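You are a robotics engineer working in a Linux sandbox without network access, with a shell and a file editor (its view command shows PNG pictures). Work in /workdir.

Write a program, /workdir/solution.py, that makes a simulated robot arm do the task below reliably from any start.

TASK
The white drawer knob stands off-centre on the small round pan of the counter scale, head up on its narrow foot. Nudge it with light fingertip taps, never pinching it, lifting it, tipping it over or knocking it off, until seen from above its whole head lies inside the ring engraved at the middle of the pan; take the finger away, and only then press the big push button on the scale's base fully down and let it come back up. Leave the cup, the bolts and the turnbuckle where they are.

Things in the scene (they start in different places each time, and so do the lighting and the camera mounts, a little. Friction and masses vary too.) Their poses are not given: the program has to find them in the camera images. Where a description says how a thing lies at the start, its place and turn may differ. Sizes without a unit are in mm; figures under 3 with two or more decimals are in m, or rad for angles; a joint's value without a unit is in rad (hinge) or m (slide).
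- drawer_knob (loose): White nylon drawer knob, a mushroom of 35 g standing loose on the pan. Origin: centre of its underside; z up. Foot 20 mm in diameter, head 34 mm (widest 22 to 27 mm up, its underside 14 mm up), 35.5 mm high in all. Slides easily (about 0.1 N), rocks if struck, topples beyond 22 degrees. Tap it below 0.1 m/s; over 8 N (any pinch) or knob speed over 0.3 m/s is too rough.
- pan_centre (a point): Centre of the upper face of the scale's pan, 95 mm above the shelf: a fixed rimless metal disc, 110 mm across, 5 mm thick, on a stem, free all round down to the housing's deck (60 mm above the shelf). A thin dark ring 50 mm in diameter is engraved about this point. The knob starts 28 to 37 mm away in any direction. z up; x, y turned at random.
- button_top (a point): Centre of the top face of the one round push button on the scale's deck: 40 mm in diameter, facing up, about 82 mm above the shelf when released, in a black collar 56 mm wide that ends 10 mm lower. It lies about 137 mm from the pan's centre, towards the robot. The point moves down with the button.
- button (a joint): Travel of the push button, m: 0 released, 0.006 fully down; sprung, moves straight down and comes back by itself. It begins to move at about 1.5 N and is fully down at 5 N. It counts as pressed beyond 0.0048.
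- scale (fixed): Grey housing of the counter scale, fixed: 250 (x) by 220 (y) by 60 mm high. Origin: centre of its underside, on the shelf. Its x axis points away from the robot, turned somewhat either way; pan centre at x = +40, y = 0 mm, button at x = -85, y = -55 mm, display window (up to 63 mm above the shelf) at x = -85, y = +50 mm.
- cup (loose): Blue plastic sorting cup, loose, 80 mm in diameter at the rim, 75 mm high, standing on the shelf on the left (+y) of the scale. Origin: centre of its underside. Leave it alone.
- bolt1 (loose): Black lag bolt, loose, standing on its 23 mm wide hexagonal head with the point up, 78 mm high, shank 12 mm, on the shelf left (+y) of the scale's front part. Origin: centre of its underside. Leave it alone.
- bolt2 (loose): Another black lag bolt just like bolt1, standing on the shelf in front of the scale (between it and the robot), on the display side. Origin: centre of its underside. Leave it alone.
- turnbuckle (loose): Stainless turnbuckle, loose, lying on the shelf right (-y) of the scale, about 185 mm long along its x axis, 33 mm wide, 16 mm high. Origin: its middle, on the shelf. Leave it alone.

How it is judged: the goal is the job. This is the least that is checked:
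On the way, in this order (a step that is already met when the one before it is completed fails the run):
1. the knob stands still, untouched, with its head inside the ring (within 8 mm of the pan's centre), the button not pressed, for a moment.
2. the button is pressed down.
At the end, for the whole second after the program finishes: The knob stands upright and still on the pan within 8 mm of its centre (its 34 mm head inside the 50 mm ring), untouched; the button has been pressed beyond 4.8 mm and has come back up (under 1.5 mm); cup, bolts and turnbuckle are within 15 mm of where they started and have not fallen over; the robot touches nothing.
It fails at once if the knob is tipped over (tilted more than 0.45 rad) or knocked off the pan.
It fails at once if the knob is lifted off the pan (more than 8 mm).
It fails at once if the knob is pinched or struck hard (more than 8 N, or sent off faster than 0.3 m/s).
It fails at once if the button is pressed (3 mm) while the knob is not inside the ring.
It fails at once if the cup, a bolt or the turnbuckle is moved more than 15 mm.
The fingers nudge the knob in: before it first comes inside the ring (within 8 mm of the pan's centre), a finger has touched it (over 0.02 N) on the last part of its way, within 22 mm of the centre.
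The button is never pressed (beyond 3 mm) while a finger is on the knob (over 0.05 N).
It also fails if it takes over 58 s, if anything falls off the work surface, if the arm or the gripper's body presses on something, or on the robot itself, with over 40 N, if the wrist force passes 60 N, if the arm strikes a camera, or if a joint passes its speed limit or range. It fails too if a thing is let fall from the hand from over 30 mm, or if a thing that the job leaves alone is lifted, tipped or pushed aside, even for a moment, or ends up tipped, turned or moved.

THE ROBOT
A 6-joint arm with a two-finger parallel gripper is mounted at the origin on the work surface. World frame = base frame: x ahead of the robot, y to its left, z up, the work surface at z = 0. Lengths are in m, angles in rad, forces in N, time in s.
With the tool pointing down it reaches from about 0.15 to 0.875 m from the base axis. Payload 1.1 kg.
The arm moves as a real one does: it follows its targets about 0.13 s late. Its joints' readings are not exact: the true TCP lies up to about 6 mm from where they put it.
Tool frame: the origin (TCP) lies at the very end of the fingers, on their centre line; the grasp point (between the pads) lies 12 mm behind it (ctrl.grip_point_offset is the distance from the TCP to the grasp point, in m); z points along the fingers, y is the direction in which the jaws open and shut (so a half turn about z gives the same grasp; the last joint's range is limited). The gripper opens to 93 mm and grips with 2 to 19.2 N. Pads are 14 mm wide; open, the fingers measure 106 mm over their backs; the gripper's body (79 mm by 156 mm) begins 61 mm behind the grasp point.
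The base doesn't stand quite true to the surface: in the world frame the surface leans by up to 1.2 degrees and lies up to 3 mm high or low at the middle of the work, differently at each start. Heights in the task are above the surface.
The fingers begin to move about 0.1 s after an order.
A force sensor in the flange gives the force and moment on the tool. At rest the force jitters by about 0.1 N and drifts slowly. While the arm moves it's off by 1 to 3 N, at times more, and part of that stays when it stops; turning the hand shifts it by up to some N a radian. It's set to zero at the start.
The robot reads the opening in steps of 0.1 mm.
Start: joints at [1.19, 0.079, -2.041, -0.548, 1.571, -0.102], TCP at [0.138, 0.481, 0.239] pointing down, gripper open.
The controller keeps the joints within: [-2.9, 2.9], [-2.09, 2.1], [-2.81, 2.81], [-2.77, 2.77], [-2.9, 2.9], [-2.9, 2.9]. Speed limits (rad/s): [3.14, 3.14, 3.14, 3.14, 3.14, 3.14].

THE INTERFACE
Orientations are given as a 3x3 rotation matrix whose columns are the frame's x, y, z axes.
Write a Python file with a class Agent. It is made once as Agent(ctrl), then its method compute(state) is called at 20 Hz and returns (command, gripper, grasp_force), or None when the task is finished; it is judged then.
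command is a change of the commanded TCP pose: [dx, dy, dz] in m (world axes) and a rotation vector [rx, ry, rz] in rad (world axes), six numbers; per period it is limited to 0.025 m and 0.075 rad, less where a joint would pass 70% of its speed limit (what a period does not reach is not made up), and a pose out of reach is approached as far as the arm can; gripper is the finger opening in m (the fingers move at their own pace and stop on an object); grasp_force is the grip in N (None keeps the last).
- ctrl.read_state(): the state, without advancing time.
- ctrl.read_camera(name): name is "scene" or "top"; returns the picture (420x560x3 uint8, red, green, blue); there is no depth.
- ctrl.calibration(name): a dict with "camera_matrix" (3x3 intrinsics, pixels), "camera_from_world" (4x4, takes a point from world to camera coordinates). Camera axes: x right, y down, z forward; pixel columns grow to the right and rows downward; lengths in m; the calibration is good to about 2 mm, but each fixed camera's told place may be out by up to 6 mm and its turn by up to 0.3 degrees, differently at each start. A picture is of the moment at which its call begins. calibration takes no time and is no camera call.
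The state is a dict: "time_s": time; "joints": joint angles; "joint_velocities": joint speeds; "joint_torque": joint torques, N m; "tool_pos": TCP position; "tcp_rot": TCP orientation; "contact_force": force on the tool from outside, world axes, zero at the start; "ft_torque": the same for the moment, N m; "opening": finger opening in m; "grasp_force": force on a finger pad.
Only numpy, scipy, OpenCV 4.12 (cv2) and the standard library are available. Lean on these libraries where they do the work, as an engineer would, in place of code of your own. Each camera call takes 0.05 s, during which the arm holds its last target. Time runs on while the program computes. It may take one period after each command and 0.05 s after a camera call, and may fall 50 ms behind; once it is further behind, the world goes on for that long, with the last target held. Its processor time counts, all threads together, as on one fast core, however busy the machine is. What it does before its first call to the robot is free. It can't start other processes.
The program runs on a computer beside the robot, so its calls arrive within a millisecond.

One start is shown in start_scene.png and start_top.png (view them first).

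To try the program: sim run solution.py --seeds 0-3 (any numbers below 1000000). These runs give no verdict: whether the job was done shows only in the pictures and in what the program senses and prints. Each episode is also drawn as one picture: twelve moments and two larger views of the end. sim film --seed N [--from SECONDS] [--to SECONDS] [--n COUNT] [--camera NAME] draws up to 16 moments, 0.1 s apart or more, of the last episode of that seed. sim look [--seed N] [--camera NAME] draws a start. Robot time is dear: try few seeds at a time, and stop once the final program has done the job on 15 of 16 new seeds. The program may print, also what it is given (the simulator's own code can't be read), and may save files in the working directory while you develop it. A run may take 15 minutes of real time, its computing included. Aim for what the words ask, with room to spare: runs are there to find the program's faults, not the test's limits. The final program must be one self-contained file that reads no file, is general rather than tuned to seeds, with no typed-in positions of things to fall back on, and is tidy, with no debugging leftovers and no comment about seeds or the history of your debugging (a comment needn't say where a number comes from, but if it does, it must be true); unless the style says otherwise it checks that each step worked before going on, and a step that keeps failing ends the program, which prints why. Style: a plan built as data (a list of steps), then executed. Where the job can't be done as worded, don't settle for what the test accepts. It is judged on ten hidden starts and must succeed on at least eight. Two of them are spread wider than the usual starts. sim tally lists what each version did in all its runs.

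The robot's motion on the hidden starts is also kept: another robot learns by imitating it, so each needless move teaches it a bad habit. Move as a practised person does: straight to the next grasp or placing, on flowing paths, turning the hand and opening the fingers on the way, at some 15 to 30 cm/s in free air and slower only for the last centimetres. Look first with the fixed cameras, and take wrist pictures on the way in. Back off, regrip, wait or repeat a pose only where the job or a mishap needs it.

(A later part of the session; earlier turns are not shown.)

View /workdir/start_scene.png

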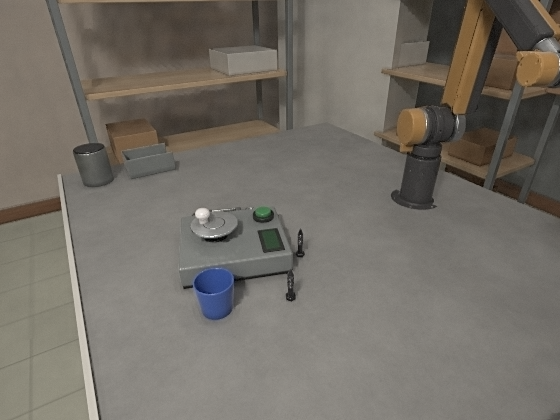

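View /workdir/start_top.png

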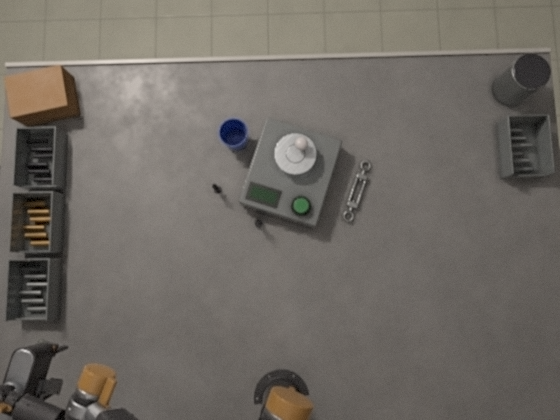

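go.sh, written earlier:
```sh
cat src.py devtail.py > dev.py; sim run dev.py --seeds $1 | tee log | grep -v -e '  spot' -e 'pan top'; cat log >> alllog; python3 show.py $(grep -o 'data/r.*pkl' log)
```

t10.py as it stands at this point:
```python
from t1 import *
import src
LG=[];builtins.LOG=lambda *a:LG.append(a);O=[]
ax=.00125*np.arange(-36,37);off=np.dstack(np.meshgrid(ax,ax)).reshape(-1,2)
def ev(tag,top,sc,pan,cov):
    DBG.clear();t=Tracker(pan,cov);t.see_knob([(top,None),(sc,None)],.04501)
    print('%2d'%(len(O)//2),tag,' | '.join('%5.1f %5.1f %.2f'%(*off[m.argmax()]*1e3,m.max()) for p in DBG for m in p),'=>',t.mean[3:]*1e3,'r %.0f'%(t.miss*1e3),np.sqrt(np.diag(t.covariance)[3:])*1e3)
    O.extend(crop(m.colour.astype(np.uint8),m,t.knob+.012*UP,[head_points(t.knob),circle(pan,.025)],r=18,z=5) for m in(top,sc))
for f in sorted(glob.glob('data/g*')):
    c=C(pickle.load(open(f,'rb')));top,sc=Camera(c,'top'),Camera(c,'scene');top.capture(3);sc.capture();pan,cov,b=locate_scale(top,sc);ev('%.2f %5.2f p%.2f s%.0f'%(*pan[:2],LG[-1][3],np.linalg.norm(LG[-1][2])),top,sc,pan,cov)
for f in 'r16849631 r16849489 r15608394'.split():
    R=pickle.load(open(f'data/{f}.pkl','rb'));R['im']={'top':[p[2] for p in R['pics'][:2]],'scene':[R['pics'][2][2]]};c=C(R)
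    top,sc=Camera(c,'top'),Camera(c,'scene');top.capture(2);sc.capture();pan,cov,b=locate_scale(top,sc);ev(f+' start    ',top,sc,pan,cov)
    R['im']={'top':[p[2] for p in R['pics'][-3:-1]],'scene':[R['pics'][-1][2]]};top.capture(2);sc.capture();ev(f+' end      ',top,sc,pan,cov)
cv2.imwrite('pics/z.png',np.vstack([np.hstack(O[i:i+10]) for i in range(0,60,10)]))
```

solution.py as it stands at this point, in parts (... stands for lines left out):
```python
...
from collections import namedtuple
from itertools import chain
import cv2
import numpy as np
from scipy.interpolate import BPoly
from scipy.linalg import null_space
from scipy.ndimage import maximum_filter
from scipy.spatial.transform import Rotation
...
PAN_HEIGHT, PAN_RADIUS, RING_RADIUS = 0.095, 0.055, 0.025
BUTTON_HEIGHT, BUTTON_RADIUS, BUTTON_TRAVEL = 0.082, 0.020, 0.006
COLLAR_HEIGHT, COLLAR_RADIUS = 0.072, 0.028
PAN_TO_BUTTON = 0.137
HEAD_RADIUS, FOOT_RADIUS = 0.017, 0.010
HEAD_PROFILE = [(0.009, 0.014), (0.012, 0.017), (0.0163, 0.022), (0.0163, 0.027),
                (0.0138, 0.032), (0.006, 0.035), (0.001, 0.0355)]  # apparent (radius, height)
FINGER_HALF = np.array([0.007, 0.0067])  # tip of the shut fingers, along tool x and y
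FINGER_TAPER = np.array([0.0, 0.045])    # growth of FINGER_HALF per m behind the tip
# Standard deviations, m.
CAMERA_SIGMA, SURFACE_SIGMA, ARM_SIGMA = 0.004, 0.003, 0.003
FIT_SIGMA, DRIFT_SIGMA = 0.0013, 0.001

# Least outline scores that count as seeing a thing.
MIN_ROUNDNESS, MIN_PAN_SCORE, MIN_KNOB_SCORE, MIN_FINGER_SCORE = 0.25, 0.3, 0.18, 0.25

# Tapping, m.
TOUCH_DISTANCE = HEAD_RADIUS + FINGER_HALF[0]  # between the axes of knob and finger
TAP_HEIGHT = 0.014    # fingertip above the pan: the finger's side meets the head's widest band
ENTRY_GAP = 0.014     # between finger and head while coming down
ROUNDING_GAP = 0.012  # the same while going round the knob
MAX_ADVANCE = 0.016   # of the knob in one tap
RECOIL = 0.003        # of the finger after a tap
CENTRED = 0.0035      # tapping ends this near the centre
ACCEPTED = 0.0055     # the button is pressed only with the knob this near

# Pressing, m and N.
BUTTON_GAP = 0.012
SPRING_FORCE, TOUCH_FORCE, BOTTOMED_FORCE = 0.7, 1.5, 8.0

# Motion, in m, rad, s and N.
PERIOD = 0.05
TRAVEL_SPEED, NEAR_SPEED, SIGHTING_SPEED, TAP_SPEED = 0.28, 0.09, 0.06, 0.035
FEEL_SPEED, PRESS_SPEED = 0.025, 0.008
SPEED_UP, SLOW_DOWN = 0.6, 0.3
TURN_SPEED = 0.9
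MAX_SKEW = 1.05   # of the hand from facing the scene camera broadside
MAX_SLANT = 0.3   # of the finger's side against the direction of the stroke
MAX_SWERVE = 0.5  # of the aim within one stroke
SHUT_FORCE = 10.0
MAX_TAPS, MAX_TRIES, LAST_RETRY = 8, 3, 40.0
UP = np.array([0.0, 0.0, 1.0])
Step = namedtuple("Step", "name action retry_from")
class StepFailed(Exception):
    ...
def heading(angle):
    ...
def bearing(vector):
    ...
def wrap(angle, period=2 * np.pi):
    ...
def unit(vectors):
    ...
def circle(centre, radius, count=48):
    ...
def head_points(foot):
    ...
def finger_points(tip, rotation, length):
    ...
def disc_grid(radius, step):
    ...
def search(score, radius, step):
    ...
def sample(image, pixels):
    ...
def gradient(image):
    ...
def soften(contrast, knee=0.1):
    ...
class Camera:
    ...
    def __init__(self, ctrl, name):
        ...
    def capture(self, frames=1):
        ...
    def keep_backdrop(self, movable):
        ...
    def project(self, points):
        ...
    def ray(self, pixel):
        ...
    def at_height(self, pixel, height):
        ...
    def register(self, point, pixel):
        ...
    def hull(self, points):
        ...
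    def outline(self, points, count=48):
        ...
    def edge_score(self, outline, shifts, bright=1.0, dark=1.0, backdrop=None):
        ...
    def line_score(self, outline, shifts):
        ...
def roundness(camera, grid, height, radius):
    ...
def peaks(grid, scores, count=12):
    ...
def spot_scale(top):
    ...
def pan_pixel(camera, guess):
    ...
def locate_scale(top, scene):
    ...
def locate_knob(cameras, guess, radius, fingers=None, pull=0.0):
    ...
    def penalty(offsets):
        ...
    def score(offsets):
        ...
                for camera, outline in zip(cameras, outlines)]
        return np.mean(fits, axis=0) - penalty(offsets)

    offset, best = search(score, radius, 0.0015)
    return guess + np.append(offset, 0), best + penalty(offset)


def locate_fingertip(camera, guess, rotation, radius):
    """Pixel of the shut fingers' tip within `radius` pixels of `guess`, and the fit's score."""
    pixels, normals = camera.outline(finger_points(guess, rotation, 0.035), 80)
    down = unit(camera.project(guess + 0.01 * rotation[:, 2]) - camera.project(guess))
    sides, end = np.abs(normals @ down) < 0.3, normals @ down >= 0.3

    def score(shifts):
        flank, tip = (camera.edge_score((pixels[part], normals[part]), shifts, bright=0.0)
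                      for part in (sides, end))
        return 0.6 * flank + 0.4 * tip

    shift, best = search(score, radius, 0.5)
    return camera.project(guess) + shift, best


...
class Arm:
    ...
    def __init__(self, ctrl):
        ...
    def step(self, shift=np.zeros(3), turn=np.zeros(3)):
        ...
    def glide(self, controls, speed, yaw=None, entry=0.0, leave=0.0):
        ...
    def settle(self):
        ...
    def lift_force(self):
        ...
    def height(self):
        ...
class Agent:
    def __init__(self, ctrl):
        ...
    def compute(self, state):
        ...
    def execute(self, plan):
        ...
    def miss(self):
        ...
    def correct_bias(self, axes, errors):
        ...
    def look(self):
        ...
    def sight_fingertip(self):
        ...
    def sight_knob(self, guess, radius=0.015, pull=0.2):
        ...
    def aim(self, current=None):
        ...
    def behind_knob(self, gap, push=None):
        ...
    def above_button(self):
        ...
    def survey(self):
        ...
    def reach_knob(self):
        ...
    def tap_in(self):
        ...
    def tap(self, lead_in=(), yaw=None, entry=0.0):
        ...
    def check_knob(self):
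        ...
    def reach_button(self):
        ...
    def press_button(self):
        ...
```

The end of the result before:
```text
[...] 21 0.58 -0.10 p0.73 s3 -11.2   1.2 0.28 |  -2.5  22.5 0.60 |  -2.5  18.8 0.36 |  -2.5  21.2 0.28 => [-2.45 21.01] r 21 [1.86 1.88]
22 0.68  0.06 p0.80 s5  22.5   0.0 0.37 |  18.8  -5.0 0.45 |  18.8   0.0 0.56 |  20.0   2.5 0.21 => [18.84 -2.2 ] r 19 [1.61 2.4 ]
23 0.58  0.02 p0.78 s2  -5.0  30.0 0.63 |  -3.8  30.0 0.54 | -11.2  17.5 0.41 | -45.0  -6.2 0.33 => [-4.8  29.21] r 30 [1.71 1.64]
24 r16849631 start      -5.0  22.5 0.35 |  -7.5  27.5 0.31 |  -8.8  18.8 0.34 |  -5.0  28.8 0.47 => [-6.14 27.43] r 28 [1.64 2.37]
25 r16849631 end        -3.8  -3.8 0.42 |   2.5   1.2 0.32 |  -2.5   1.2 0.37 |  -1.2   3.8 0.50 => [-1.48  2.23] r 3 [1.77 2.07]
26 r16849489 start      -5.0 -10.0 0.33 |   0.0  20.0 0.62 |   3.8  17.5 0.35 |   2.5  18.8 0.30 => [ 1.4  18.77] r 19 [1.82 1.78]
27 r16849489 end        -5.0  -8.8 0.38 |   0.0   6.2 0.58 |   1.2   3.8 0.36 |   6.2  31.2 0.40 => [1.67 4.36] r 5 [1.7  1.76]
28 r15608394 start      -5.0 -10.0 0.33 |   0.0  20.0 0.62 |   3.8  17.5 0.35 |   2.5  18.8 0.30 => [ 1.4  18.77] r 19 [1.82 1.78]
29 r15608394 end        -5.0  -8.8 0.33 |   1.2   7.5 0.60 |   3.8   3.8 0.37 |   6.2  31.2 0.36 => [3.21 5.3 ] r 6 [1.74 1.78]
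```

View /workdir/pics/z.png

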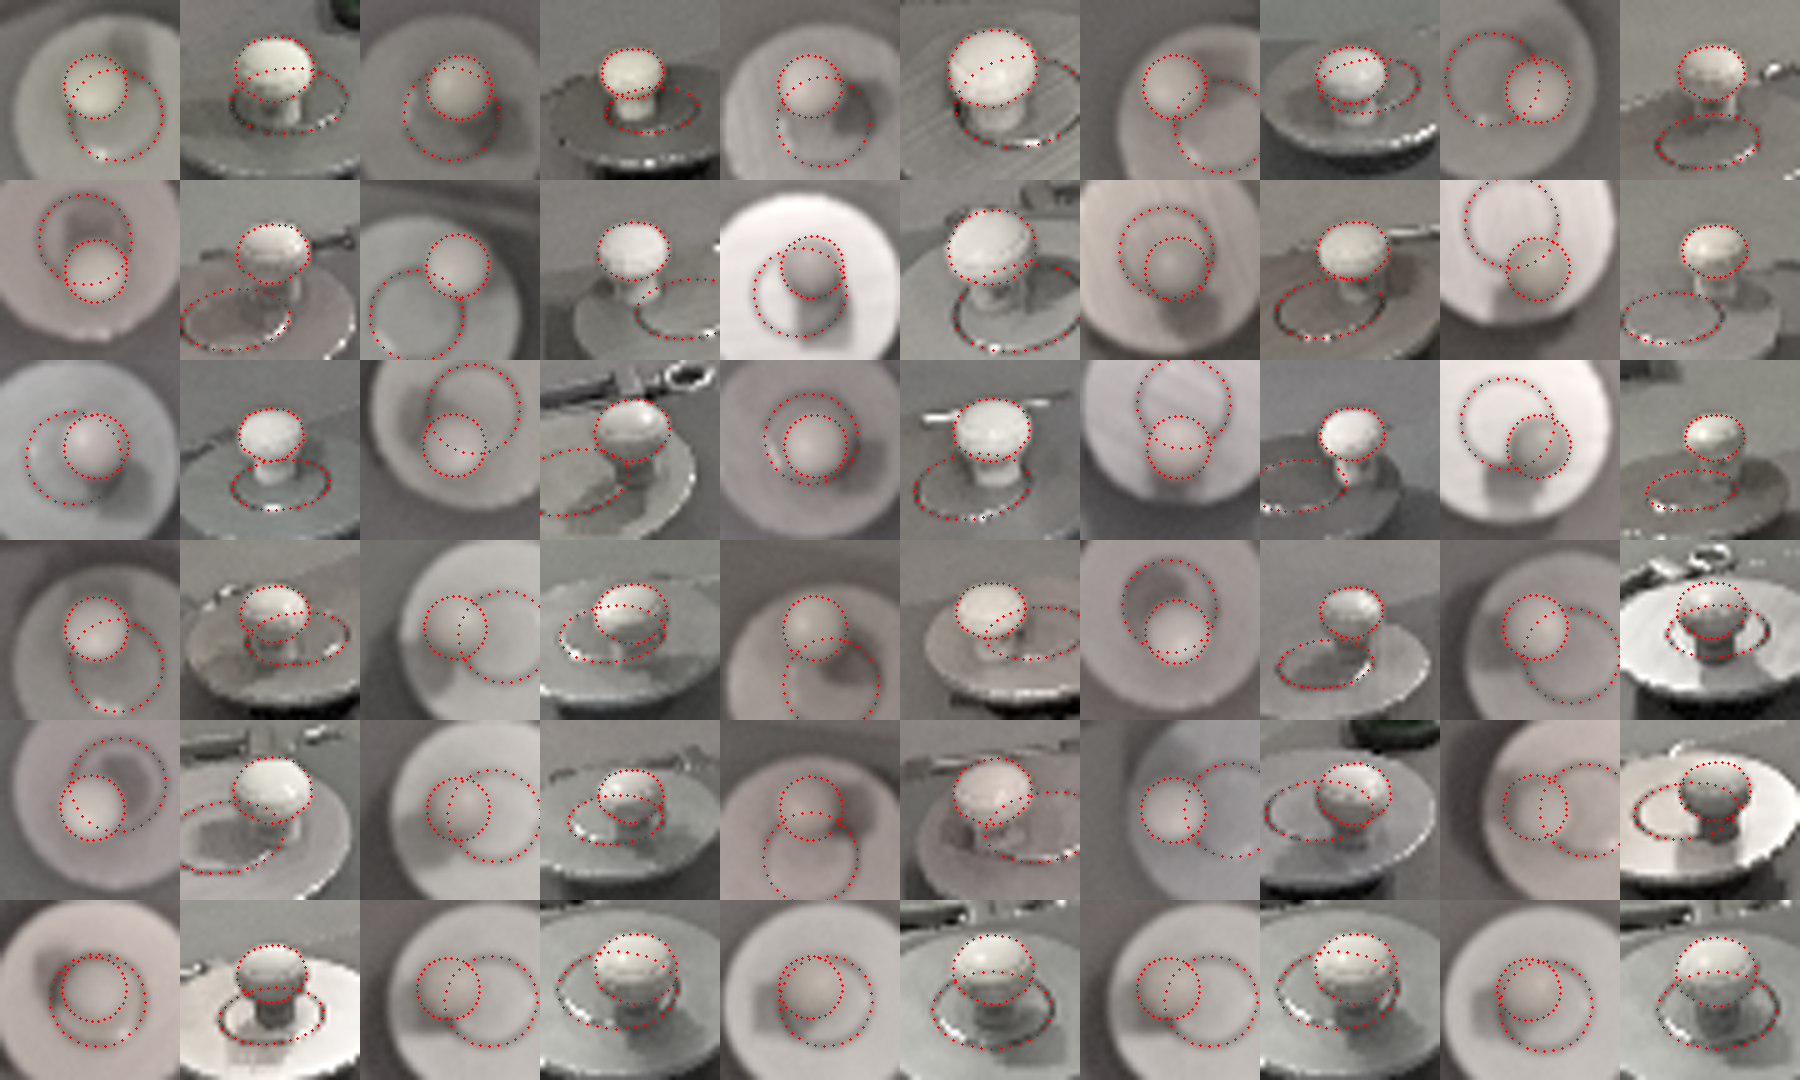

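```bash
cd /workdir; python3 - <<'E'
t=open('t10.py').read()
i=t.index("    print('%2d'");j=t.index("for f in sorted")
t=t[:i]+'''    (a,b),(p,g)=DBG;O.append(0);m=t.mean[3:];near=np.linalg.norm(off-m,axis=1)<.002
    def post(s):
        w=np.exp(35*s-.5*np.sum((off-m)**2,1)/.005**2);return np.average(off,0,w)
    v=unit((pan-sc.place)[:2]);ref=post(np.maximum(a,b));r=g[near].max()/p[near].max()
    if r>.4:print('%2d ratio %.2f'%(len(O)-1,r),' | '.join('%5.1f %5.1f'%((post(s)-ref)@v*1e3,(post(s)-ref)@[-v[1],v[0]]*1e3) for s in(np.maximum(p,g),(p+g)/2,.3*p+.7*g,g)))
'''+t[j:t.index("cv2.imwrite")]
exec(t)
E
```

```text
 4 ratio 0.47  -0.2  -0.1 |  -0.6  -0.2 |  -0.8  -0.4 |  -1.3  -0.6
 5 ratio 0.57   0.4  -0.3 |   0.1  -0.2 |  -0.1  -0.1 |  -0.3   0.1
 7 ratio 0.43  -0.8   2.9 |  -1.2   2.7 |  -1.4   2.6 |  -1.7   2.3
 9 ratio 0.52   0.1   2.5 |  -0.5   2.2 |  -0.8   2.0 |  -1.3   1.6
11 ratio 0.83  -1.4  -0.2 |  -2.1   0.4 |  -2.4   0.6 |  -2.7   1.0
13 ratio 0.41  -0.9   4.1 |  -1.9   3.9 |  -2.4   3.7 |  -3.1   3.3
14 ratio 0.56   0.0   1.0 |  -0.3   0.7 |  -0.5   0.5 |  -1.0   0.2
15 ratio 0.50   1.4   0.6 |   1.1   0.8 |   0.9   0.9 |   0.5   1.7
16 ratio 0.70   1.1   3.9 |   0.5   3.3 |   0.2   3.0 |  -0.4   2.3
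18 ratio 0.73  -2.1   0.8 |  -3.1   1.2 |  -3.5   1.4 |  -4.1   1.7
19 ratio 1.40  -3.0  -1.2 |   1.2  -0.9 |  -1.7  -0.9 |  -4.2  -1.1
20 ratio 0.64   0.5  -0.0 |  -0.1   0.4 |  -0.2   0.6 |  -0.3   1.0
21 ratio 0.80   3.1   1.6 |   2.3   1.3 |   1.8   1.2 |   0.8   0.9
23 ratio 0.89   6.1  -1.1 |   1.3   0.5 |   0.0   1.0 |  -1.1   1.6
24 ratio 2.51  -4.7  -0.9 |  -1.0  -1.5 |  -3.5  -1.1 |  -4.8  -0.9
25 ratio 1.34  -4.1  -0.8 |  -3.0  -0.8 |  -3.5  -0.8 |  -4.1  -0.8
26 ratio 0.87   1.6   3.5 |   0.9   3.2 |   0.7   3.0 |   0.1   2.8
27 ratio 0.92   2.3   1.8 |   1.7   1.7 |   1.5   1.6 |   1.1   1.5
28 ratio 0.87   1.6   3.5 |   0.9   3.2 |   0.7   3.0 |   0.1   2.8
29 ratio 0.91   1.9   2.0 |   1.1   1.5 |   0.8   1.3 |   0.4   1.1
```

```bash
cd /workdir; python3 - <<'E'
s=open('src.py').read()
def rep(a,b):
    global s
    assert s.count(a)==1,(s.count(a),a); s=s.replace(a,b)
i=s.index("        plain, glare = (edge_score(cue");j=s.index("def locate_fingertip")
s=s[:i]+'''        return np.maximum(*(edge_score(cue * on_pan, head, shifts, dark=DARK_WEIGHT)
                            for cue in (TOP_GAIN * camera.slope, tint))), share
    # From the side, against glare, the foot and all but the crown of the head are dark.
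    stem = np.vstack([circle(guess + z * UP, FOOT_RADIUS) for z in (0, FOOT_HEIGHT)])
    foot = camera.unhidden(camera.unhidden(camera.outline(stem, 32), points), obstacle)
    pixels, normals = (np.vstack(parts) for parts in zip(head, foot))
    crown = normals @ unit(camera.project(middle) - camera.project(guess)) > 0.3
    plain = edge_score(camera.slope, head, shifts, dark=DARK_WEIGHT, backdrop=camera.backdrop)
    glare = edge_score(camera.slope, (pixels, normals), shifts, bright=1.0 * crown,
                       backdrop=camera.backdrop)
    return PLAIN_WEIGHT * plain + GLARE_WEIGHT * glare, share


'''+s[j:]
rep("DBG=[]\n","");rep("; the better reading counts.",".");rep("# Against glare, the knob differs","# From above, against glare, the knob differs")
rep("\n# Tapping, m.","PLAIN_WEIGHT, GLARE_WEIGHT = 0.85, 0.7  # of the two ways in which the knob looks from the side\n\n# Tapping, m.")
rep("0.25, 0.3, 0.15, 0.25","0.25, 0.3, 0.2, 0.25");rep("CENTRED = 0.0035","CENTRED = 0.003 ");rep("ACCEPTED = 0.0055","ACCEPTED = 0.005 ")
open('src.py','w').write(s)
E
sed -i "s/if abs((st/if _!='scene' or abs((st/" t8.py; python3 t8.py | grep -v '  bias' | cut -c1-62 | awk '/^data/{printf "\n%s ",$1} /tap/{l=$0} / end/{printf "%s %s",l,$0}'; echo; sh go.sh 102,31,33,35
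```

View /workdir/pics/z.png

```text

data/r13767048.pkl    tap pred [0.99 0.34] post [1.75 0.6 ] sd [1.19 1.31] old [2  end     2.6   0.3 |   1.9   1.3 |   2.2   0.8
data/r13767846.pkl    tap pred [0.99 0.34] post [1.75 0.6 ] sd [1.19 1.31] old [2  end     7.7   8.0 |   8.2   7.5 |   8.0   7.8
data/r13771934.pkl    tap pred [0.62 0.36] post [ 1.1  -0.51] sd [1.28 2.05] old   end    -1.1   2.0 |  -0.7   2.8 |  -1.0   2.1
data/r13772702.pkl    tap pred [-0.13  0.6 ] post [-0.03  1.82] sd [1.27 2.04] ol  end     2.7   2.0 |   2.1   2.3 |   2.5   2.1
data/r13781172.pkl    tap pred [-0.54 -1.  ] post [-0.3  -0.77] sd [1.35 1.67] ol  end    -0.3  -0.8 |  -0.7  -0.6 |  -0.6  -0.7
data/r13783118.pkl    tap pred [ 0.17 -0.13] post [0.71 0.3 ] sd [1.33 1.51] old   end    -0.2   1.1 |   0.2   0.2 |   0.1   0.7
data/r15348247.pkl    tap pred [0.28 0.18] post [0.27 0.69] sd [1.3  2.08] old [-  end     1.1   0.9 |   0.3   1.5 |   0.6   1.2
data/r15348828.pkl    tap pred [-0.26 -0.21] post [0.18 0.18] sd [1.21 1.65] old   end    -0.6   1.6 |   0.6   0.9 |   0.1   1.1
data/r15348839.pkl    tap pred [ 0.   -0.31] post [-0.22 -0.01] sd [1.5  1.78] ol  end    -0.3  -1.6 |  -0.7  -1.0 |  -0.5  -1.4
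data/r15349230.pkl    tap pred [-0.09  0.81] post [0.11 0.85] sd [1.18 1.31] old   end    -2.2   1.0 |   1.0   0.5 |   0.2   0.6
data/r15608394.pkl    tap pred [2.2  3.69] post [1.76 4.56] sd [1.41 1.84] old [   end     2.3   6.9 |   3.4   5.5 |   3.3   5.8
data/r15610322.pkl    tap pred [-0.71 -0.93] post [ 0.22 -1.36] sd [1.52 1.98] ol  end    -0.4  -3.9 |   1.3  -1.9 |   1.0  -2.6
data/r16849489.pkl    tap pred [0.91 2.06] post [1.28 3.16] sd [1.6  1.46] old [0  end     1.5   6.0 |   1.9   4.3 |   1.9   4.6
data/r16849631.pkl    tap pred [-1.24  2.05] post [-0.92  1.82] sd [1.47 1.91] ol  end    -2.3  -1.8 |  -1.5   2.1 |  -1.8   1.1
data/r16850651.pkl    tap pred [1.04 1.37] post [1.68 1.22] sd [1.49 1.94] old [1  end     1.0  -0.5 |   2.5   0.2 |   2.2  -0.1
data/r88729849.pkl    tap pred [ 0.87 -0.03] post [0.74 0.1 ] sd [1.47 2.04] old   end     0.4   0.8 |  -0.1   0.4 |   0.2   0.7
seed 102: ran (13.22 s, 0.17 s of it while the program computed)
  peaks (forces smoothed over 0.04 s; joint_speed as a share of its limit): {'wrist_N': 19.25, 'joint_speed': 0.33}
  printed:
    pan scene [ 1.92 -1.67] 0.77
    raw ([0.0, 20.0], 0.62, 1.0) ([2.5, 18.8], 0.51, 1.0)
       -> knob [ 1.71 18.5 ] sd [1.66 1.58] bias [0. 0. 0.]
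    survey [0.59 0.13 0.1 ]
    finger [-0.33  0.17] 0.76
    raw ([2.2, 14.9], 0.55, 0.42)
       -> knob [ 1.2  13.38] sd [1.62 2.01] bias [2.36 3.15 2.41]
    tap 4.47 dir -95.0 adv 9.29
    raw ([1.3, 3.1], 0.51, 0.42)
       -> knob [0.37 1.67] sd [1.72 1.58] bias [2.81 4.07 3.07]
    tap 5.47 dir -95.0 adv 13.43
    raw ([0.4, 5.4], 0.6, 1.0) ([1.6, 2.9], 0.49, 1.0)
       -> knob [1.25 3.31] sd [1.4  1.42] bias [2.99 4.44 3.34]
    press 9.94 [3.14 2.13 1.58] z error -1.15
    Done: knob 3.5 mm from the centre, button pressed and released.
    AUDIT t=9.3
    raw ([-0.0, 4.6], 0.59, 1.0) ([1.2, 3.3], 0.5, 1.0)
       -> knob [1.43 3.61] sd [1.51 1.56] bias [3.   4.44 3.34]
    data/r17481470.pkl
seed 31: ran (13.37 s, 0.17 s of it while the program computed)
  peaks (forces smoothed over 0.04 s; joint_speed as a share of its limit): {'wrist_N': 21.0, 'joint_speed': 0.31}
  printed:
    pan scene [ 1.83 -3.08] 0.65
    raw ([-18.8, -1.2], 0.65, 1.0) ([-16.2, 1.2], 0.54, 1.0)
       -> knob [-18.22  -1.27] sd [1.56 1.56] bias [0. 0. 0.]
    survey [ 0.52 -0.12  0.1 ]
    finger [-2.08  0.17] 0.78
    raw ([-8.1, -1.9], 0.4, 1.0)
       -> knob [-8.61 -1.11] sd [1.6  1.81] bias [ 5.08 -1.43  0.34]
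    tap 4.97 dir 4.0 adv 9.13
    raw ([0.9, -2.6], 0.45, 1.0)
       -> knob [ 0.17 -0.88] sd [1.39 1.7 ] bias [ 5.42 -0.93  0.59]
    tap 5.82 dir 7.0 adv 8.68
    raw ([1.4, 0.4], 0.67, 1.0) ([1.4, -0.9], 0.4, 1.0)
       -> knob [ 1.   -0.79] sd [1.37 1.46] bias [ 5.54 -0.76  0.68]
    press 14.71 [3.53 2.21 1.7 ] z error -5.91
    Done: knob 1.3 mm from the centre, button pressed and released.
    AUDIT t=10.1
    raw ([1.0, -0.8], 0.73, 1.0) ([1.0, 0.5], 0.49, 1.0)
       -> knob [ 0.67 -0.14] sd [1.52 1.64] bias [ 5.54 -0.76  0.68]
    data/r17481752.pkl
seed 33: ran (13.57 s, 0.17 s of it while the program computed)
  peaks (forces smoothed over 0.04 s; joint_speed as a share of its limit): {'wrist_N': 14.78, 'joint_speed': 0.28}
  printed:
    pan scene [1.25 0.83] 0.93
    raw ([-20.0, 11.2], 0.67, 1.0) ([-18.8, 10.0], 0.57, 1.0)
       -> knob [-19.01  10.9 ] sd [1.49 1.55] bias [0. 0. 0.]
    survey [0.68 0.08 0.09]
    finger [ 0.08 -1.75] 0.69
    raw ([-13.7, 5.7], 0.4, 0.77)
       -> knob [-10.56   5.35] sd [1.64 1.67] bias [-1.27 -1.59  2.65]
    tap 4.77 dir -30.0 adv 10.96
    raw ([-0.6, -1.0], 0.35, 0.79)
       -> knob [-0.65  0.28] sd [1.38 1.72] bias [-1.29 -1.55  2.66]
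    tap 5.67 dir -27.0 adv 11.84
    raw ([-1.9, 0.3], 0.72, 1.0) ([-0.6, -1.0], 0.55, 1.0)
       -> knob [-1.37  0.23] sd [1.36 1.39] bias [-1.34 -1.49  2.68]
    press 8.62 [2.86 2.52 1.18] z error -2.62
    Done: knob 1.4 mm from the centre, button pressed and released.
    AUDIT t=9.6
    raw ([-1.4, 0.2], 0.74, 1.0) ([-1.4, -1.0], 0.53, 1.0)
       -> knob [-1.59  0.12] sd [1.47 1.53] bias [-1.34 -1.49  2.68]
    data/r17484098.pkl
seed 35: ran (14.32 s, 0.17 s of it while the program computed)
  peaks (forces smoothed over 0.04 s; joint_speed as a share of its limit): {'wrist_N': 17.89, 'joint_speed': 0.27}
  printed:
    pan scene [-0.75 -2.25] 0.78
    raw ([-5.0, 30.0], 0.64, 1.0) ([-10.0, 16.2], 0.49, 1.0)
       -> knob [-4.3  29.18] sd [1.6  1.58] bias [0. 0. 0.]
    survey [0.58 0.02 0.1 ]
    finger [-0.58 -1.  ] 0.55
    raw ([-1.1, 15.6], 0.35, 0.48)
       -> knob [-1.83 16.1 ] sd [2.   2.71] bias [ 0.56 -1.29  1.74]
    tap 4.78 dir -82.0 adv 14.75
    raw ([0.2, 9.3], 0.36, 0.48)
       -> knob [-0.57  9.23] sd [1.99 2.22] bias [ 0.51 -1.41  1.68]
    tap 5.58 dir -84.0 adv 8.1
    raw ([1.2, 1.2], 0.43, 0.44)
       -> knob [0.46 1.  ] sd [1.8  1.81] bias [ 0.43 -1.62  1.57]
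    tap 6.42 dir -86.0 adv 9.25
    raw ([0.5, 2.3], 0.64, 1.0) ([0.5, 1.0], 0.53, 1.0)
       -> knob [0.41 1.52] sd [1.37 1.44] bias [ 0.48 -1.49  1.64]
    press 12.96 [3.52 2.8  2.28] z error -2.84
    Done: knob 1.6 mm from the centre, button pressed and released.
    AUDIT t=10.7
    raw ([0.4, 2.8], 0.66, 1.0) ([1.7, 1.5], 0.57, 1.0)
       -> knob [0.63 1.92] sd [1.5  1.56] bias [ 0.48 -1.49  1.64]
    data/r17482603.pkl
seed 31 drawn, picture: /workdir/pics/film_54_31.png
seed 33 drawn, picture: /workdir/pics/film_54_33.png
seed 35 drawn, picture: /workdir/pics/film_54_35.png
seed 102 drawn, picture: /workdir/pics/film_54_102.png
4 run
```

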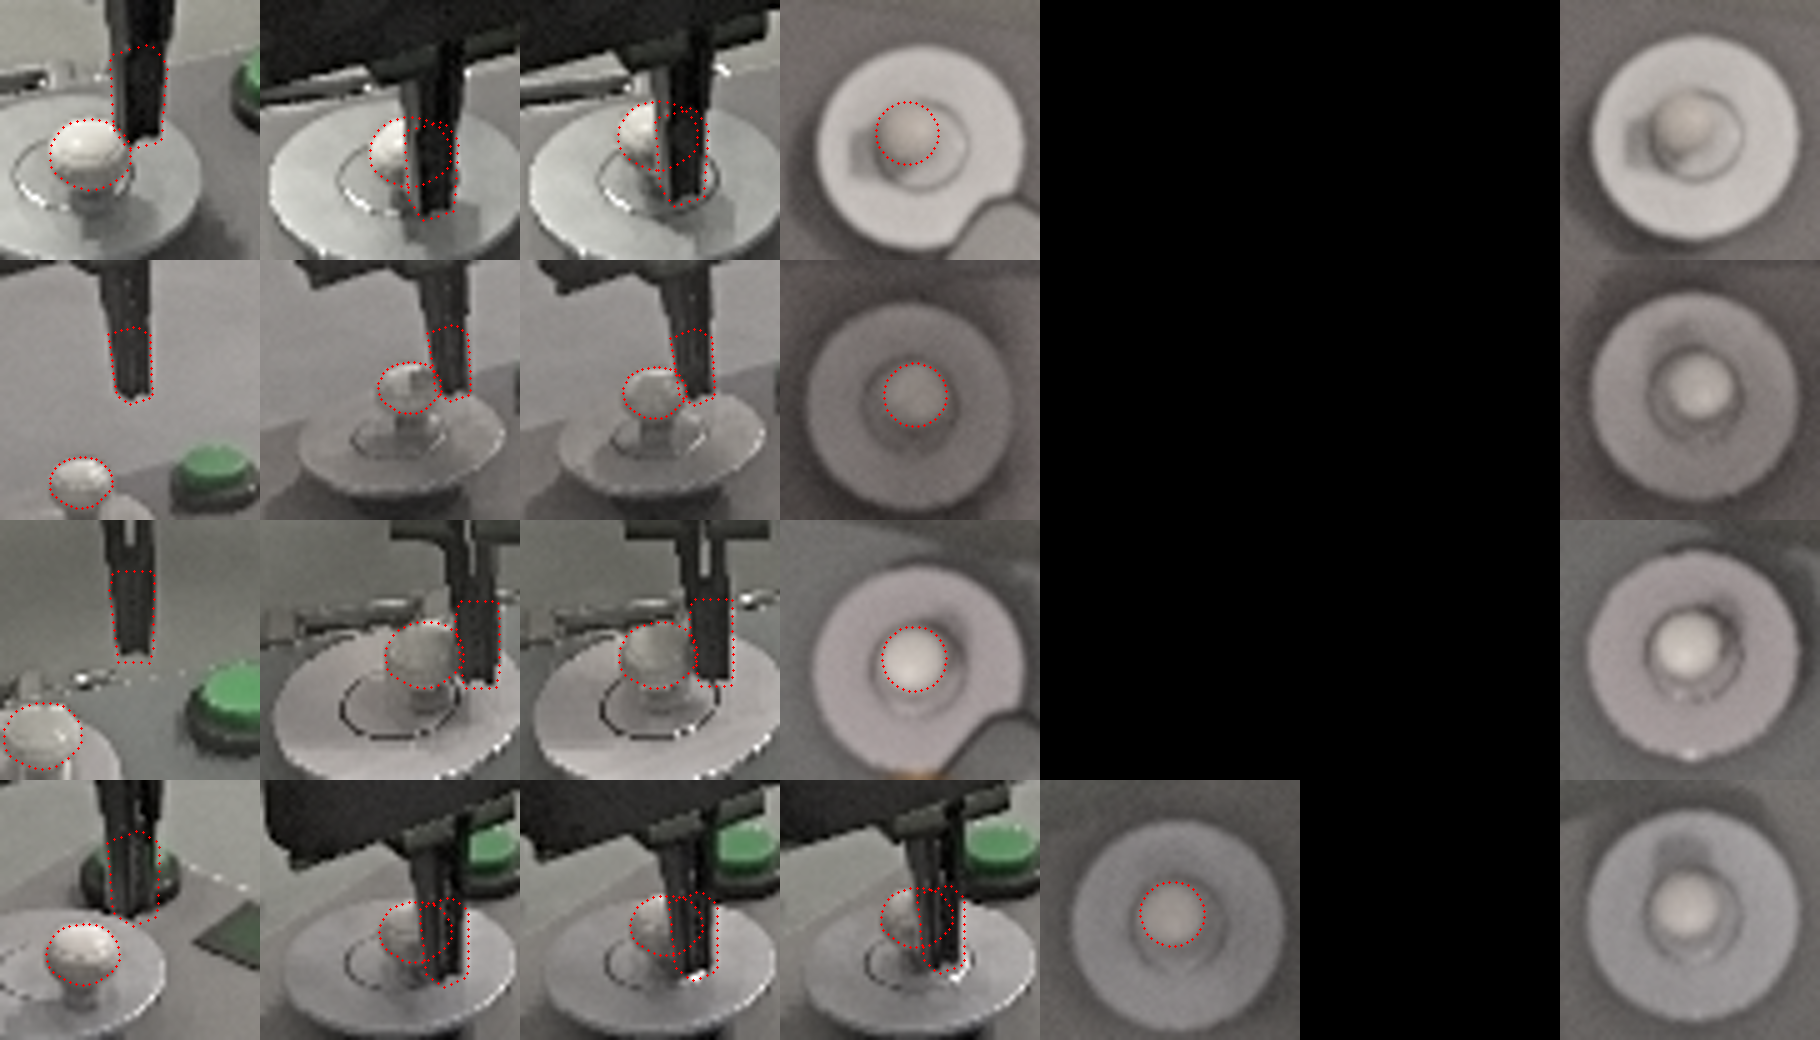

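```bash
cd /workdir; python3 t8.py | grep '  bias' > a.txt; python3 - <<'E'
s=open('src.py').read()
def rep(a,b):
    global s
    assert s.count(a)==1,(s.count(a),a); s=s.replace(a,b)
rep("shifts, bright=0.0)\n","shifts,\n                                 bright=0.0, backdrop=camera.backdrop)\n")
rep("6, 3, 36.0","6, 3, 33.0")
open('src.py','w').write(s)
E
python3 t8.py | grep '  bias' | paste a.txt - | tail -9; sed -i 's/TIP_INSET = 0.003/TIP_INSET = 0.002/' src.py
cp devtail.py devtail0.py; cat >> devtail.py <<'E'
B2=Agent
class Agent(B2):
    n=0
    def behind_knob(s,gap,push=None):
        if gap<0:
            s.n+=1
            if s.n in(2,3): gap-=.008
        return super().behind_knob(gap,push)
    def tap(s,*a,**k):
        yield from super().tap(*a,**k)
        if s.n==3: raise StepFailed('injected')
E
sh go.sh 27; cp devtail0.py devtail.py; grep -v -E '^\s*(LOG|SNAP)\(' src.py > solution.py
```

```bash
cd /workdir; grep -v -E '^\s*(LOG|SNAP)\(' src.py > /tmp/s.py; sed -n 1,75p /tmp/s.py; sed -n '/^class Agent/,$p' /tmp/s.py; awk 'length>102' /tmp/s.py
```

```text
   bias [-1.76 -0.94  2.13] cpu 0.07	   bias [-1.7  -0.84  1.99] cpu 0.07
   bias [-0.75  1.55 -1.31] cpu 0.07	   bias [-0.89  1.61 -1.32] cpu 0.07
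   bias [ 3.12 -2.35  1.81] cpu 0.08	   bias [ 3.12 -2.35  1.81] cpu 0.07
   bias [-0.04  0.56 -0.56] cpu 0.08	   bias [-0.04  0.56 -0.56] cpu 0.08
   bias [ 0.63  0.52 -0.68] cpu 0.08	   bias [ 0.63  0.52 -0.68] cpu 0.08
   bias [ 1.78 -0.88  0.39] cpu 0.07	   bias [ 1.78 -0.88  0.39] cpu 0.07
   bias [ 0.72  0.08 -0.4 ] cpu 0.08	   bias [ 0.72  0.08 -0.4 ] cpu 0.08
   bias [ 2.65 -0.83 -0.29] cpu 0.07	   bias [ 2.65 -0.83 -0.29] cpu 0.07
   bias [ 1.89 -1.04  0.53] cpu 0.07	   bias [ 1.89 -1.04  0.53] cpu 0.07
seed 27: ran (20.8 s, 0.15 s of it while the program computed)
  peaks (forces smoothed over 0.04 s; joint_speed as a share of its limit): {'wrist_N': 16.83, 'joint_speed': 0.25}
  printed:
    pan scene [2.5  0.67] 0.73
    raw ([-35.0, 5.0], 0.64, 1.0) ([-30.0, 5.0], 0.6, 1.0)
       -> knob [-30.57   4.73] sd [1.7  1.93] bias [0. 0. 0.]
    survey [ 0.61 -0.09  0.09]
    finger [-2.08  0.5 ] 0.75
    raw ([-12.0, 3.7], 0.64, 0.79)
       -> knob [-14.26   3.2 ] sd [1.37 2.04] bias [6.19 0.23 0.21]
    tap 5.1 dir -9.0 adv 15.47
    raw ([9.8, 0.9], 0.6, 0.79)
       -> knob [ 8.18 -0.98] sd [1.27 2.15] bias [6.86 0.65 0.51]
    tap 6.3 dir -13.0 adv 14.62
    raw ([-3.6, -2.9], 0.28, 0.75)
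       -> knob [-7.39 -1.66] sd [1.52 2.54] bias [7.1  0.9  0.66]
    tap 8.8 dir 173.0 adv 8.24
    Retrying after 'tap the knob in': injected.
    raw ([-13.6, -1.7], 0.61, 1.0) ([-7.4, -1.7], 0.61, 1.0)
       -> knob [-7.83 -1.32] sd [1.71 1.89] bias [7.01 0.81 0.6 ]
    Retrying after 'check the knob': the knob is 8 mm off centre.
    finger [ 0.25 -0.08] 0.74
    raw ([-0.4, -0.1], 0.67, 1.0)
       -> knob [-0.06  0.27] sd [1.36 1.68] bias [7.05 1.79 1.19]
    tap 13.4 dir 10.0 adv 7.99
    raw ([-2.6, 0.3], 0.63, 1.0) ([1.2, 0.3], 0.64, 1.0)
       -> knob [-0.05 -0.19] sd [1.42 1.62] bias [7.03 1.76 1.17]
    press 10.34 [3.51 2.9  2.11] z error -1.11
    Done: knob 0.2 mm from the centre, button pressed and released.
    AUDIT t=17.3
    raw ([-1.3, -0.2], 0.63, 1.0) ([-0.1, -0.2], 0.64, 1.0)
       -> knob [ 0.02 -0.28] sd [1.57 1.83] bias [7.03 1.76 1.17]
    data/r17775391.pkl
seed 27 drawn, picture: /workdir/pics/film_55_27.png
1 run
Traceback (most recent call last):
  File "/workdir/t8.py", line 15, in <module>
    R,top,sc,pan,cov=load(f);print(f,'\n start',line(top,sc,pan,cov));t0=time.process_time();t=solo([top,sc],pan,cov);t0=time.process_time()-t0
                     ~~~~^^^
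  File "/workdir/t8.py", line 9, in load
    top,sc=Camera(c,'top'),Camera(c,'scene');top.capture(2);sc.capture();pan,cov,b=locate_scale(top,sc);return R,top,sc,pan,cov
                                                                                   ~~~~~~~~~~~~^^^^^^^^
  File "/workdir/src.py", line 301, in locate_scale
    sightings = [(top, top_pixel), (scene, pan_pixel(scene, top.at_height(top_pixel, PAN_HEIGHT)))]
                                           ~~~~~~~~~^^^^^^^^^^^^^^^^^^^^^^^^^^^^^^^^^^^^^^^^^^^^^
  File "/workdir/src.py", line 293, in pan_pixel
    raise StepFailed(f"the {camera.name} camera does not show the pan clearly")
src.StepFailed: the scene camera does not show the pan clearly
Traceback (most recent call last):
  File "/workdir/t8.py", line 15, in <module>
    R,top,sc,pan,cov=load(f);print(f,'\n start',line(top,sc,pan,cov));t0=time.process_time();t=solo([top,sc],pan,cov);t0=time.process_time()-t0
                     ~~~~^^^
  File "/workdir/t8.py", line 9, in load
    top,sc=Camera(c,'top'),Camera(c,'scene');top.capture(2);sc.capture();pan,cov,b=locate_scale(top,sc);return R,top,sc,pan,cov
                                                                                   ~~~~~~~~~~~~^^^^^^^^
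  File "/workdir/src.py", line 301, in locate_scale
    sightings = [(top, top_pixel), (scene, pan_pixel(scene, top.at_height(top_pixel, PAN_HEIGHT)))]
                                           ~~~~~~~~~^^^^^^^^^^^^^^^^^^^^^^^^^^^^^^^^^^^^^^^^^^^^^
  File "/workdir/src.py", line 293, in pan_pixel
    raise StepFailed(f"the {camera.name} camera does not show the pan clearly")
src.StepFailed: the scene camera does not show the pan clearly
```

```text
"""Tap the drawer knob into the ring on the scale's pan, then press the scale's button.

Both cameras find the pan, the knob and the button. The shut fingers serve as one fingertip.
A filter follows knob and fingertip from tap to tap in the scene camera; both cameras confirm
the knob once the hand is over the button, which is then pressed by feel.
"""
from collections import namedtuple
from itertools import chain

import cv2
import numpy as np
from scipy.interpolate import BPoly
from scipy.linalg import block_diag, null_space
from scipy.ndimage import gaussian_filter, maximum_filter
from scipy.spatial.transform import Rotation

cv2.setNumThreads(1)

# Dimensions, m.
PAN_HEIGHT, PAN_RADIUS, RING_RADIUS = 0.095, 0.055, 0.025
BUTTON_HEIGHT, BUTTON_RADIUS, BUTTON_TRAVEL = 0.082, 0.020, 0.006
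COLLAR_HEIGHT, COLLAR_RADIUS = 0.072, 0.028
PAN_TO_BUTTON = 0.137
HEAD_RADIUS, FOOT_RADIUS, FOOT_HEIGHT = 0.017, 0.010, 0.014
HEAD_PROFILE = [(0.009, 0.014), (0.012, 0.017), (0.0163, 0.022), (0.0163, 0.027),
                (0.0138, 0.032), (0.006, 0.035), (0.001, 0.0355)]  # apparent (radius, height)
FINGER_HALF = np.array([0.007, 0.0067])  # tip of the shut fingers, along tool x and y
FINGER_TAPER = np.array([0.0, 0.045])    # growth of FINGER_HALF per m behind the tip
TIP_INSET = 0.002                        # the fingers' outline seems to end this far behind the TCP
WRIST_RADIUS, WRIST_HEIGHT = 0.04, 0.28  # the column above the fingertip that can hide things

# Standard deviations, m.
CAMERA_SIGMA, SURFACE_SIGMA, ARM_SIGMA = 0.0045, 0.003, 0.0035
FIT_SIGMA, DRIFT_SIGMA = 0.0013, 0.0007

# Least outline scores that count as seeing a thing.
MIN_ROUNDNESS, MIN_PAN_SCORE, MIN_KNOB_SCORE, MIN_FINGER_SCORE = 0.25, 0.3, 0.2, 0.25
MIN_SHARE = 0.1       # of the knob's outline that has to be in view
EVIDENCE_GAIN = 35.0  # log-likelihood per unit score of a whole outline
TINT_GAIN = 25.0      # weight of hue against brightness
TOP_GAIN = 2.5        # makes up for the top camera's softer edges
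DARK_WEIGHT = 0.35    # of edges at which the knob is darker than what lies behind it
PLAIN_WEIGHT, GLARE_WEIGHT = 0.85, 0.7  # of the two ways in which the knob looks from the side

# Tapping, m.
TOUCH_DISTANCE = HEAD_RADIUS + FINGER_HALF[0]  # between the axes of knob and finger
TAP_HEIGHT = 0.013    # fingertip above the pan: the finger's side meets the head's widest band
ENTRY_GAP = 0.014     # between finger and head while coming down
ROUNDING_GAP = 0.012  # the same while going round the knob
MAX_ADVANCE = 0.016   # of the knob in one tap
RECOIL = 0.003        # of the finger after a tap
CENTRED = 0.003       # tapping ends this near the centre
ACCEPTED = 0.005      # the button is pressed only with the knob this near

# Pressing, m and N.
BUTTON_GAP = 0.012
SPRING_FORCE, TOUCH_FORCE, BOTTOMED_FORCE = 0.7, 1.5, 8.0

# Motion, in m, rad, s and N.
PERIOD = 0.05
TRAVEL_SPEED, NEAR_SPEED, SIGHTING_SPEED, TAP_SPEED = 0.28, 0.09, 0.06, 0.035
FEEL_SPEED, PRESS_SPEED = 0.025, 0.008
SPEED_UP, SLOW_DOWN = 0.6, 0.3
TURN_SPEED = 0.9
MAX_SKEW = 1.05   # of the hand from facing the scene camera broadside
MAX_SLANT = 0.3   # of the finger's side against the direction of the stroke
MAX_SWERVE = 0.5  # of the aim within one stroke
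BUTTON_SKEW = 0.7  # of the hand, over the button, from facing the pan broadside
SHUT_FORCE = 10.0

MAX_TAPS, MAX_TRIES, LAST_RETRY = 6, 3, 33.0

UP = np.array([0.0, 0.0, 1.0])

Step = namedtuple("Step", "name action retry_from")
class Agent:
    def __init__(self, ctrl):
        self.arm = Arm(ctrl)
        self.top, self.scene = Camera(ctrl, "top"), Camera(ctrl, "scene")
        self.pan = self.button = self.tracker = None
        self.push = None  # direction in which the finger faces the knob
        self.commands = self.execute([
            Step("survey", self.survey, retry_from="survey"),
            Step("reach the knob", self.reach_knob, retry_from="reach the knob"),
            Step("tap the knob in", self.tap_in, retry_from="reach the button"),
            Step("reach the button", self.reach_button, retry_from="reach the button"),
            Step("look at the knob", self.look_at_knob, retry_from="look at the knob"),
            Step("check the knob", self.check_knob, retry_from="reach the knob"),
            Step("press the button", self.press_button, retry_from="press the button"),
        ])

    def compute(self, state):
        return next(self.commands, None)

    def execute(self, plan):
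        """Run the steps in order. Each checks its own result and raises StepFailed if it is bad."""
        names = [step.name for step in plan]
        failures = dict.fromkeys(names, 0)
        index = 0
        while index < len(plan):
            step = plan[index]
            try:
                yield from step.action() or ()  # steps without motion yield nothing
                index += 1
            except StepFailed as reason:
                failures[step.name] += 1
                if failures[step.name] == MAX_TRIES or self.arm.state()["time_s"] > LAST_RETRY:
                    print(f"Giving up at '{step.name}': {reason}.")
                    return
                print(f"Retrying after '{step.name}': {reason}.")
                index = names.index(step.retry_from)
        print(f"Done: knob {1000 * self.tracker.miss:.1f} mm from the centre, "
              "button pressed and released.")

    # Aiming

    def aim(self, current=None):
        """Aim from the knob at the pan's centre; return a yaw that pushes with a flat side.

        Of the four such yaws, keep to the one near the `current` yaw where the view allows;
        otherwise take the one that best keeps the hand's body out of the camera's way.
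        """
        self.push = unit(self.pan - self.tracker.knob)
        broadside = bearing(self.scene.place - self.pan)
        if current is not None:
            skew = wrap(current + wrap(bearing(self.push) - current, np.pi / 2) - broadside)
            if abs(skew) < MAX_SKEW + MAX_SLANT:
                return broadside + np.clip(skew, -MAX_SKEW, MAX_SKEW)
        return broadside + wrap(bearing(self.push) - broadside, np.pi / 2)

    def behind_knob(self, gap, push=None):
        """Arm target with `gap` between finger and head; a negative gap moves the knob."""
        push = self.push if push is None else push
        return self.tracker.knob - (TOUCH_DISTANCE + gap) * push + TAP_HEIGHT * UP - self.tracker.bias

    def above_button(self):
        return self.button + BUTTON_GAP * UP - self.tracker.bias

    def way_up(self):
        """Control points that take a low fingertip away from the knob and well above it."""
        tip = self.arm.target + self.tracker.bias
        away = tip + 0.012 * heading(bearing(tip - self.tracker.knob))
        return [np.append(away[:2], height) - self.tracker.bias
                for height in self.pan[2] + np.array([0.055, 0.1]) if height > tip[2]]

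    def look(self):
        """Take a scene picture; return the arm's state at that moment."""
        state = self.arm.state()
        self.scene.capture()
        return state

    # Steps

    def survey(self):
        cameras = self.top, self.scene
        self.top.capture(3)
        self.scene.capture()
        self.pan, covariance, self.button = locate_scale(*cameras)
        self.tracker = Tracker(self.pan, covariance)
        self.tracker.see_knob([(camera, None) for camera in cameras], PAN_RADIUS - FOOT_RADIUS)
        knob = self.tracker.knob
        self.scene.keep_backdrop(np.vstack([head_points(knob), circle(knob, FOOT_RADIUS)]))

    def reach_knob(self):
        """Swing over and come down behind the knob, sighting the fingertip on the way."""
        arm = self.arm
        if self.tracker.miss < CENTRED:
            return
        yaw = self.aim()
        above = self.behind_knob(ENTRY_GAP) + 0.04 * UP
        yield from arm.glide([*self.way_up(), above + 0.06 * UP, above + 0.02 * UP, above],
                             TRAVEL_SPEED, yaw, leave=SIGHTING_SPEED)
        self.tracker.see_fingertip(self.scene, self.look())
        beside = self.behind_knob(ENTRY_GAP)
        yield from arm.glide([arm.target - 0.01 * UP, beside + 0.02 * UP, beside,
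                              self.behind_knob(ENTRY_GAP - 0.004)], NEAR_SPEED,
                             entry=SIGHTING_SPEED, leave=TAP_SPEED)

    def tap_in(self):
        for count in range(MAX_TAPS):
            if self.tracker.miss < CENTRED:
                return
            if count == 0:
                yield from self.tap(entry=TAP_SPEED)
                continue
            # A small change of aim is folded into the stroke; a large one means going round.
            before, current = bearing(self.push), bearing(self.arm.rotation[:, 0])
            yaw = self.aim(current)
            swing = wrap(bearing(self.push) - before)
            if max(abs(swing), abs(wrap(yaw - current))) < MAX_SWERVE:
                yield from self.tap([self.behind_knob(RECOIL)] * 2, yaw)
            else:
                arc = [self.behind_knob(ROUNDING_GAP, heading(before + share * swing))
                       for share in np.linspace(0, 1, 12)]
                yield from self.arm.glide([*arc, self.behind_knob(2 * RECOIL)], NEAR_SPEED, yaw)
                yield from self.tap()
        if self.tracker.miss > ACCEPTED:
            raise StepFailed(f"{MAX_TAPS} taps have not centred the knob")

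    def tap(self, lead_in=(), yaw=None, entry=0.0):
        """One slow stroke towards the centre, off the knob again, and a look at the result."""
        arm, tracker = self.arm, self.tracker
        # Stop short of the centre for as long as the finger's own place is in doubt.
        reserve = max(tracker.finger_doubt(self.push) - 2 * FIT_SIGMA, 0)
        advance = min(tracker.miss / np.ceil(tracker.miss / MAX_ADVANCE), tracker.miss - reserve)
        yield from arm.glide([*lead_in, self.behind_knob(-advance)], TAP_SPEED, yaw, entry)
        yield from arm.settle()
        tracker.stroke(arm.state()["tool_pos"], self.push)
        yield from arm.glide([arm.target - RECOIL * self.push], TAP_SPEED)
        state = self.look()
        fingers = finger_points(state["tool_pos"] + tracker.bias, state["tcp_rot"], 0.07)
        behind = self.push @ heading(bearing(self.scene.place - self.pan)) > 0.2
        tracker.see_knob([(self.scene, None if behind else fingers)], 0.016)

    def reach_button(self):
        """Arc over to the button, turning the hand just enough to bare the pan from above."""
        arm = self.arm
        facing = bearing(self.pan - self.button)
        yaw = facing + np.clip(wrap(bearing(arm.rotation[:, 0]) - facing), -BUTTON_SKEW, BUTTON_SKEW)
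        above = self.above_button()
        yield from arm.glide([*self.way_up(), above + 0.07 * UP, above], TRAVEL_SPEED, yaw)
        yield from arm.settle()

    def look_at_knob(self):
        """Find the knob again with both cameras, with little trust in the tracking so far."""
        tip = self.look()["tool_pos"] + self.tracker.bias
        self.top.capture(2)
        wrist = np.vstack([circle(tip + z * UP, WRIST_RADIUS) for z in (0, WRIST_HEIGHT)])
        self.tracker.loosen_knob(0.003)
        self.tracker.see_knob([(self.top, wrist), (self.scene, None)], 0.03)

    def check_knob(self):
        if self.tracker.miss > ACCEPTED:
            raise StepFailed(f"the knob is {1000 * self.tracker.miss:.0f} mm off centre")

    def press_button(self):
        """Press until the end stop is felt, then let the spring bring the button back."""
        arm = self.arm
        idle, above = arm.lift_force(), self.above_button()
        floor = above[2] - 2 * BUTTON_GAP - BUTTON_TRAVEL
        force = 0.0
        while force < BOTTOMED_FORCE and arm.target[2] > floor:
            yield arm.step(-UP * PERIOD * (FEEL_SPEED if force < TOUCH_FORCE else PRESS_SPEED))
            force = arm.lift_force() - idle
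        bottom, spring = arm.height(), []
        for command in chain(arm.glide([arm.target + 0.01 * UP], FEEL_SPEED, leave=FEEL_SPEED),
                             arm.glide([above + 0.015 * UP], NEAR_SPEED, entry=FEEL_SPEED)):
            yield command
            if 0.3 < (arm.height() - bottom) / BUTTON_TRAVEL < 0.95:
                spring.append(arm.lift_force() - idle)
        yield from arm.settle()
        if force < BOTTOMED_FORCE:
            raise StepFailed("the button's end stop was not felt")
        if not spring or np.mean(spring) < SPRING_FORCE:
            raise StepFailed("the button did not follow the finger back up")
            if np.linalg.norm(place - before) < 0.0008 and np.linalg.norm(place - self.target) < 0.003:
```

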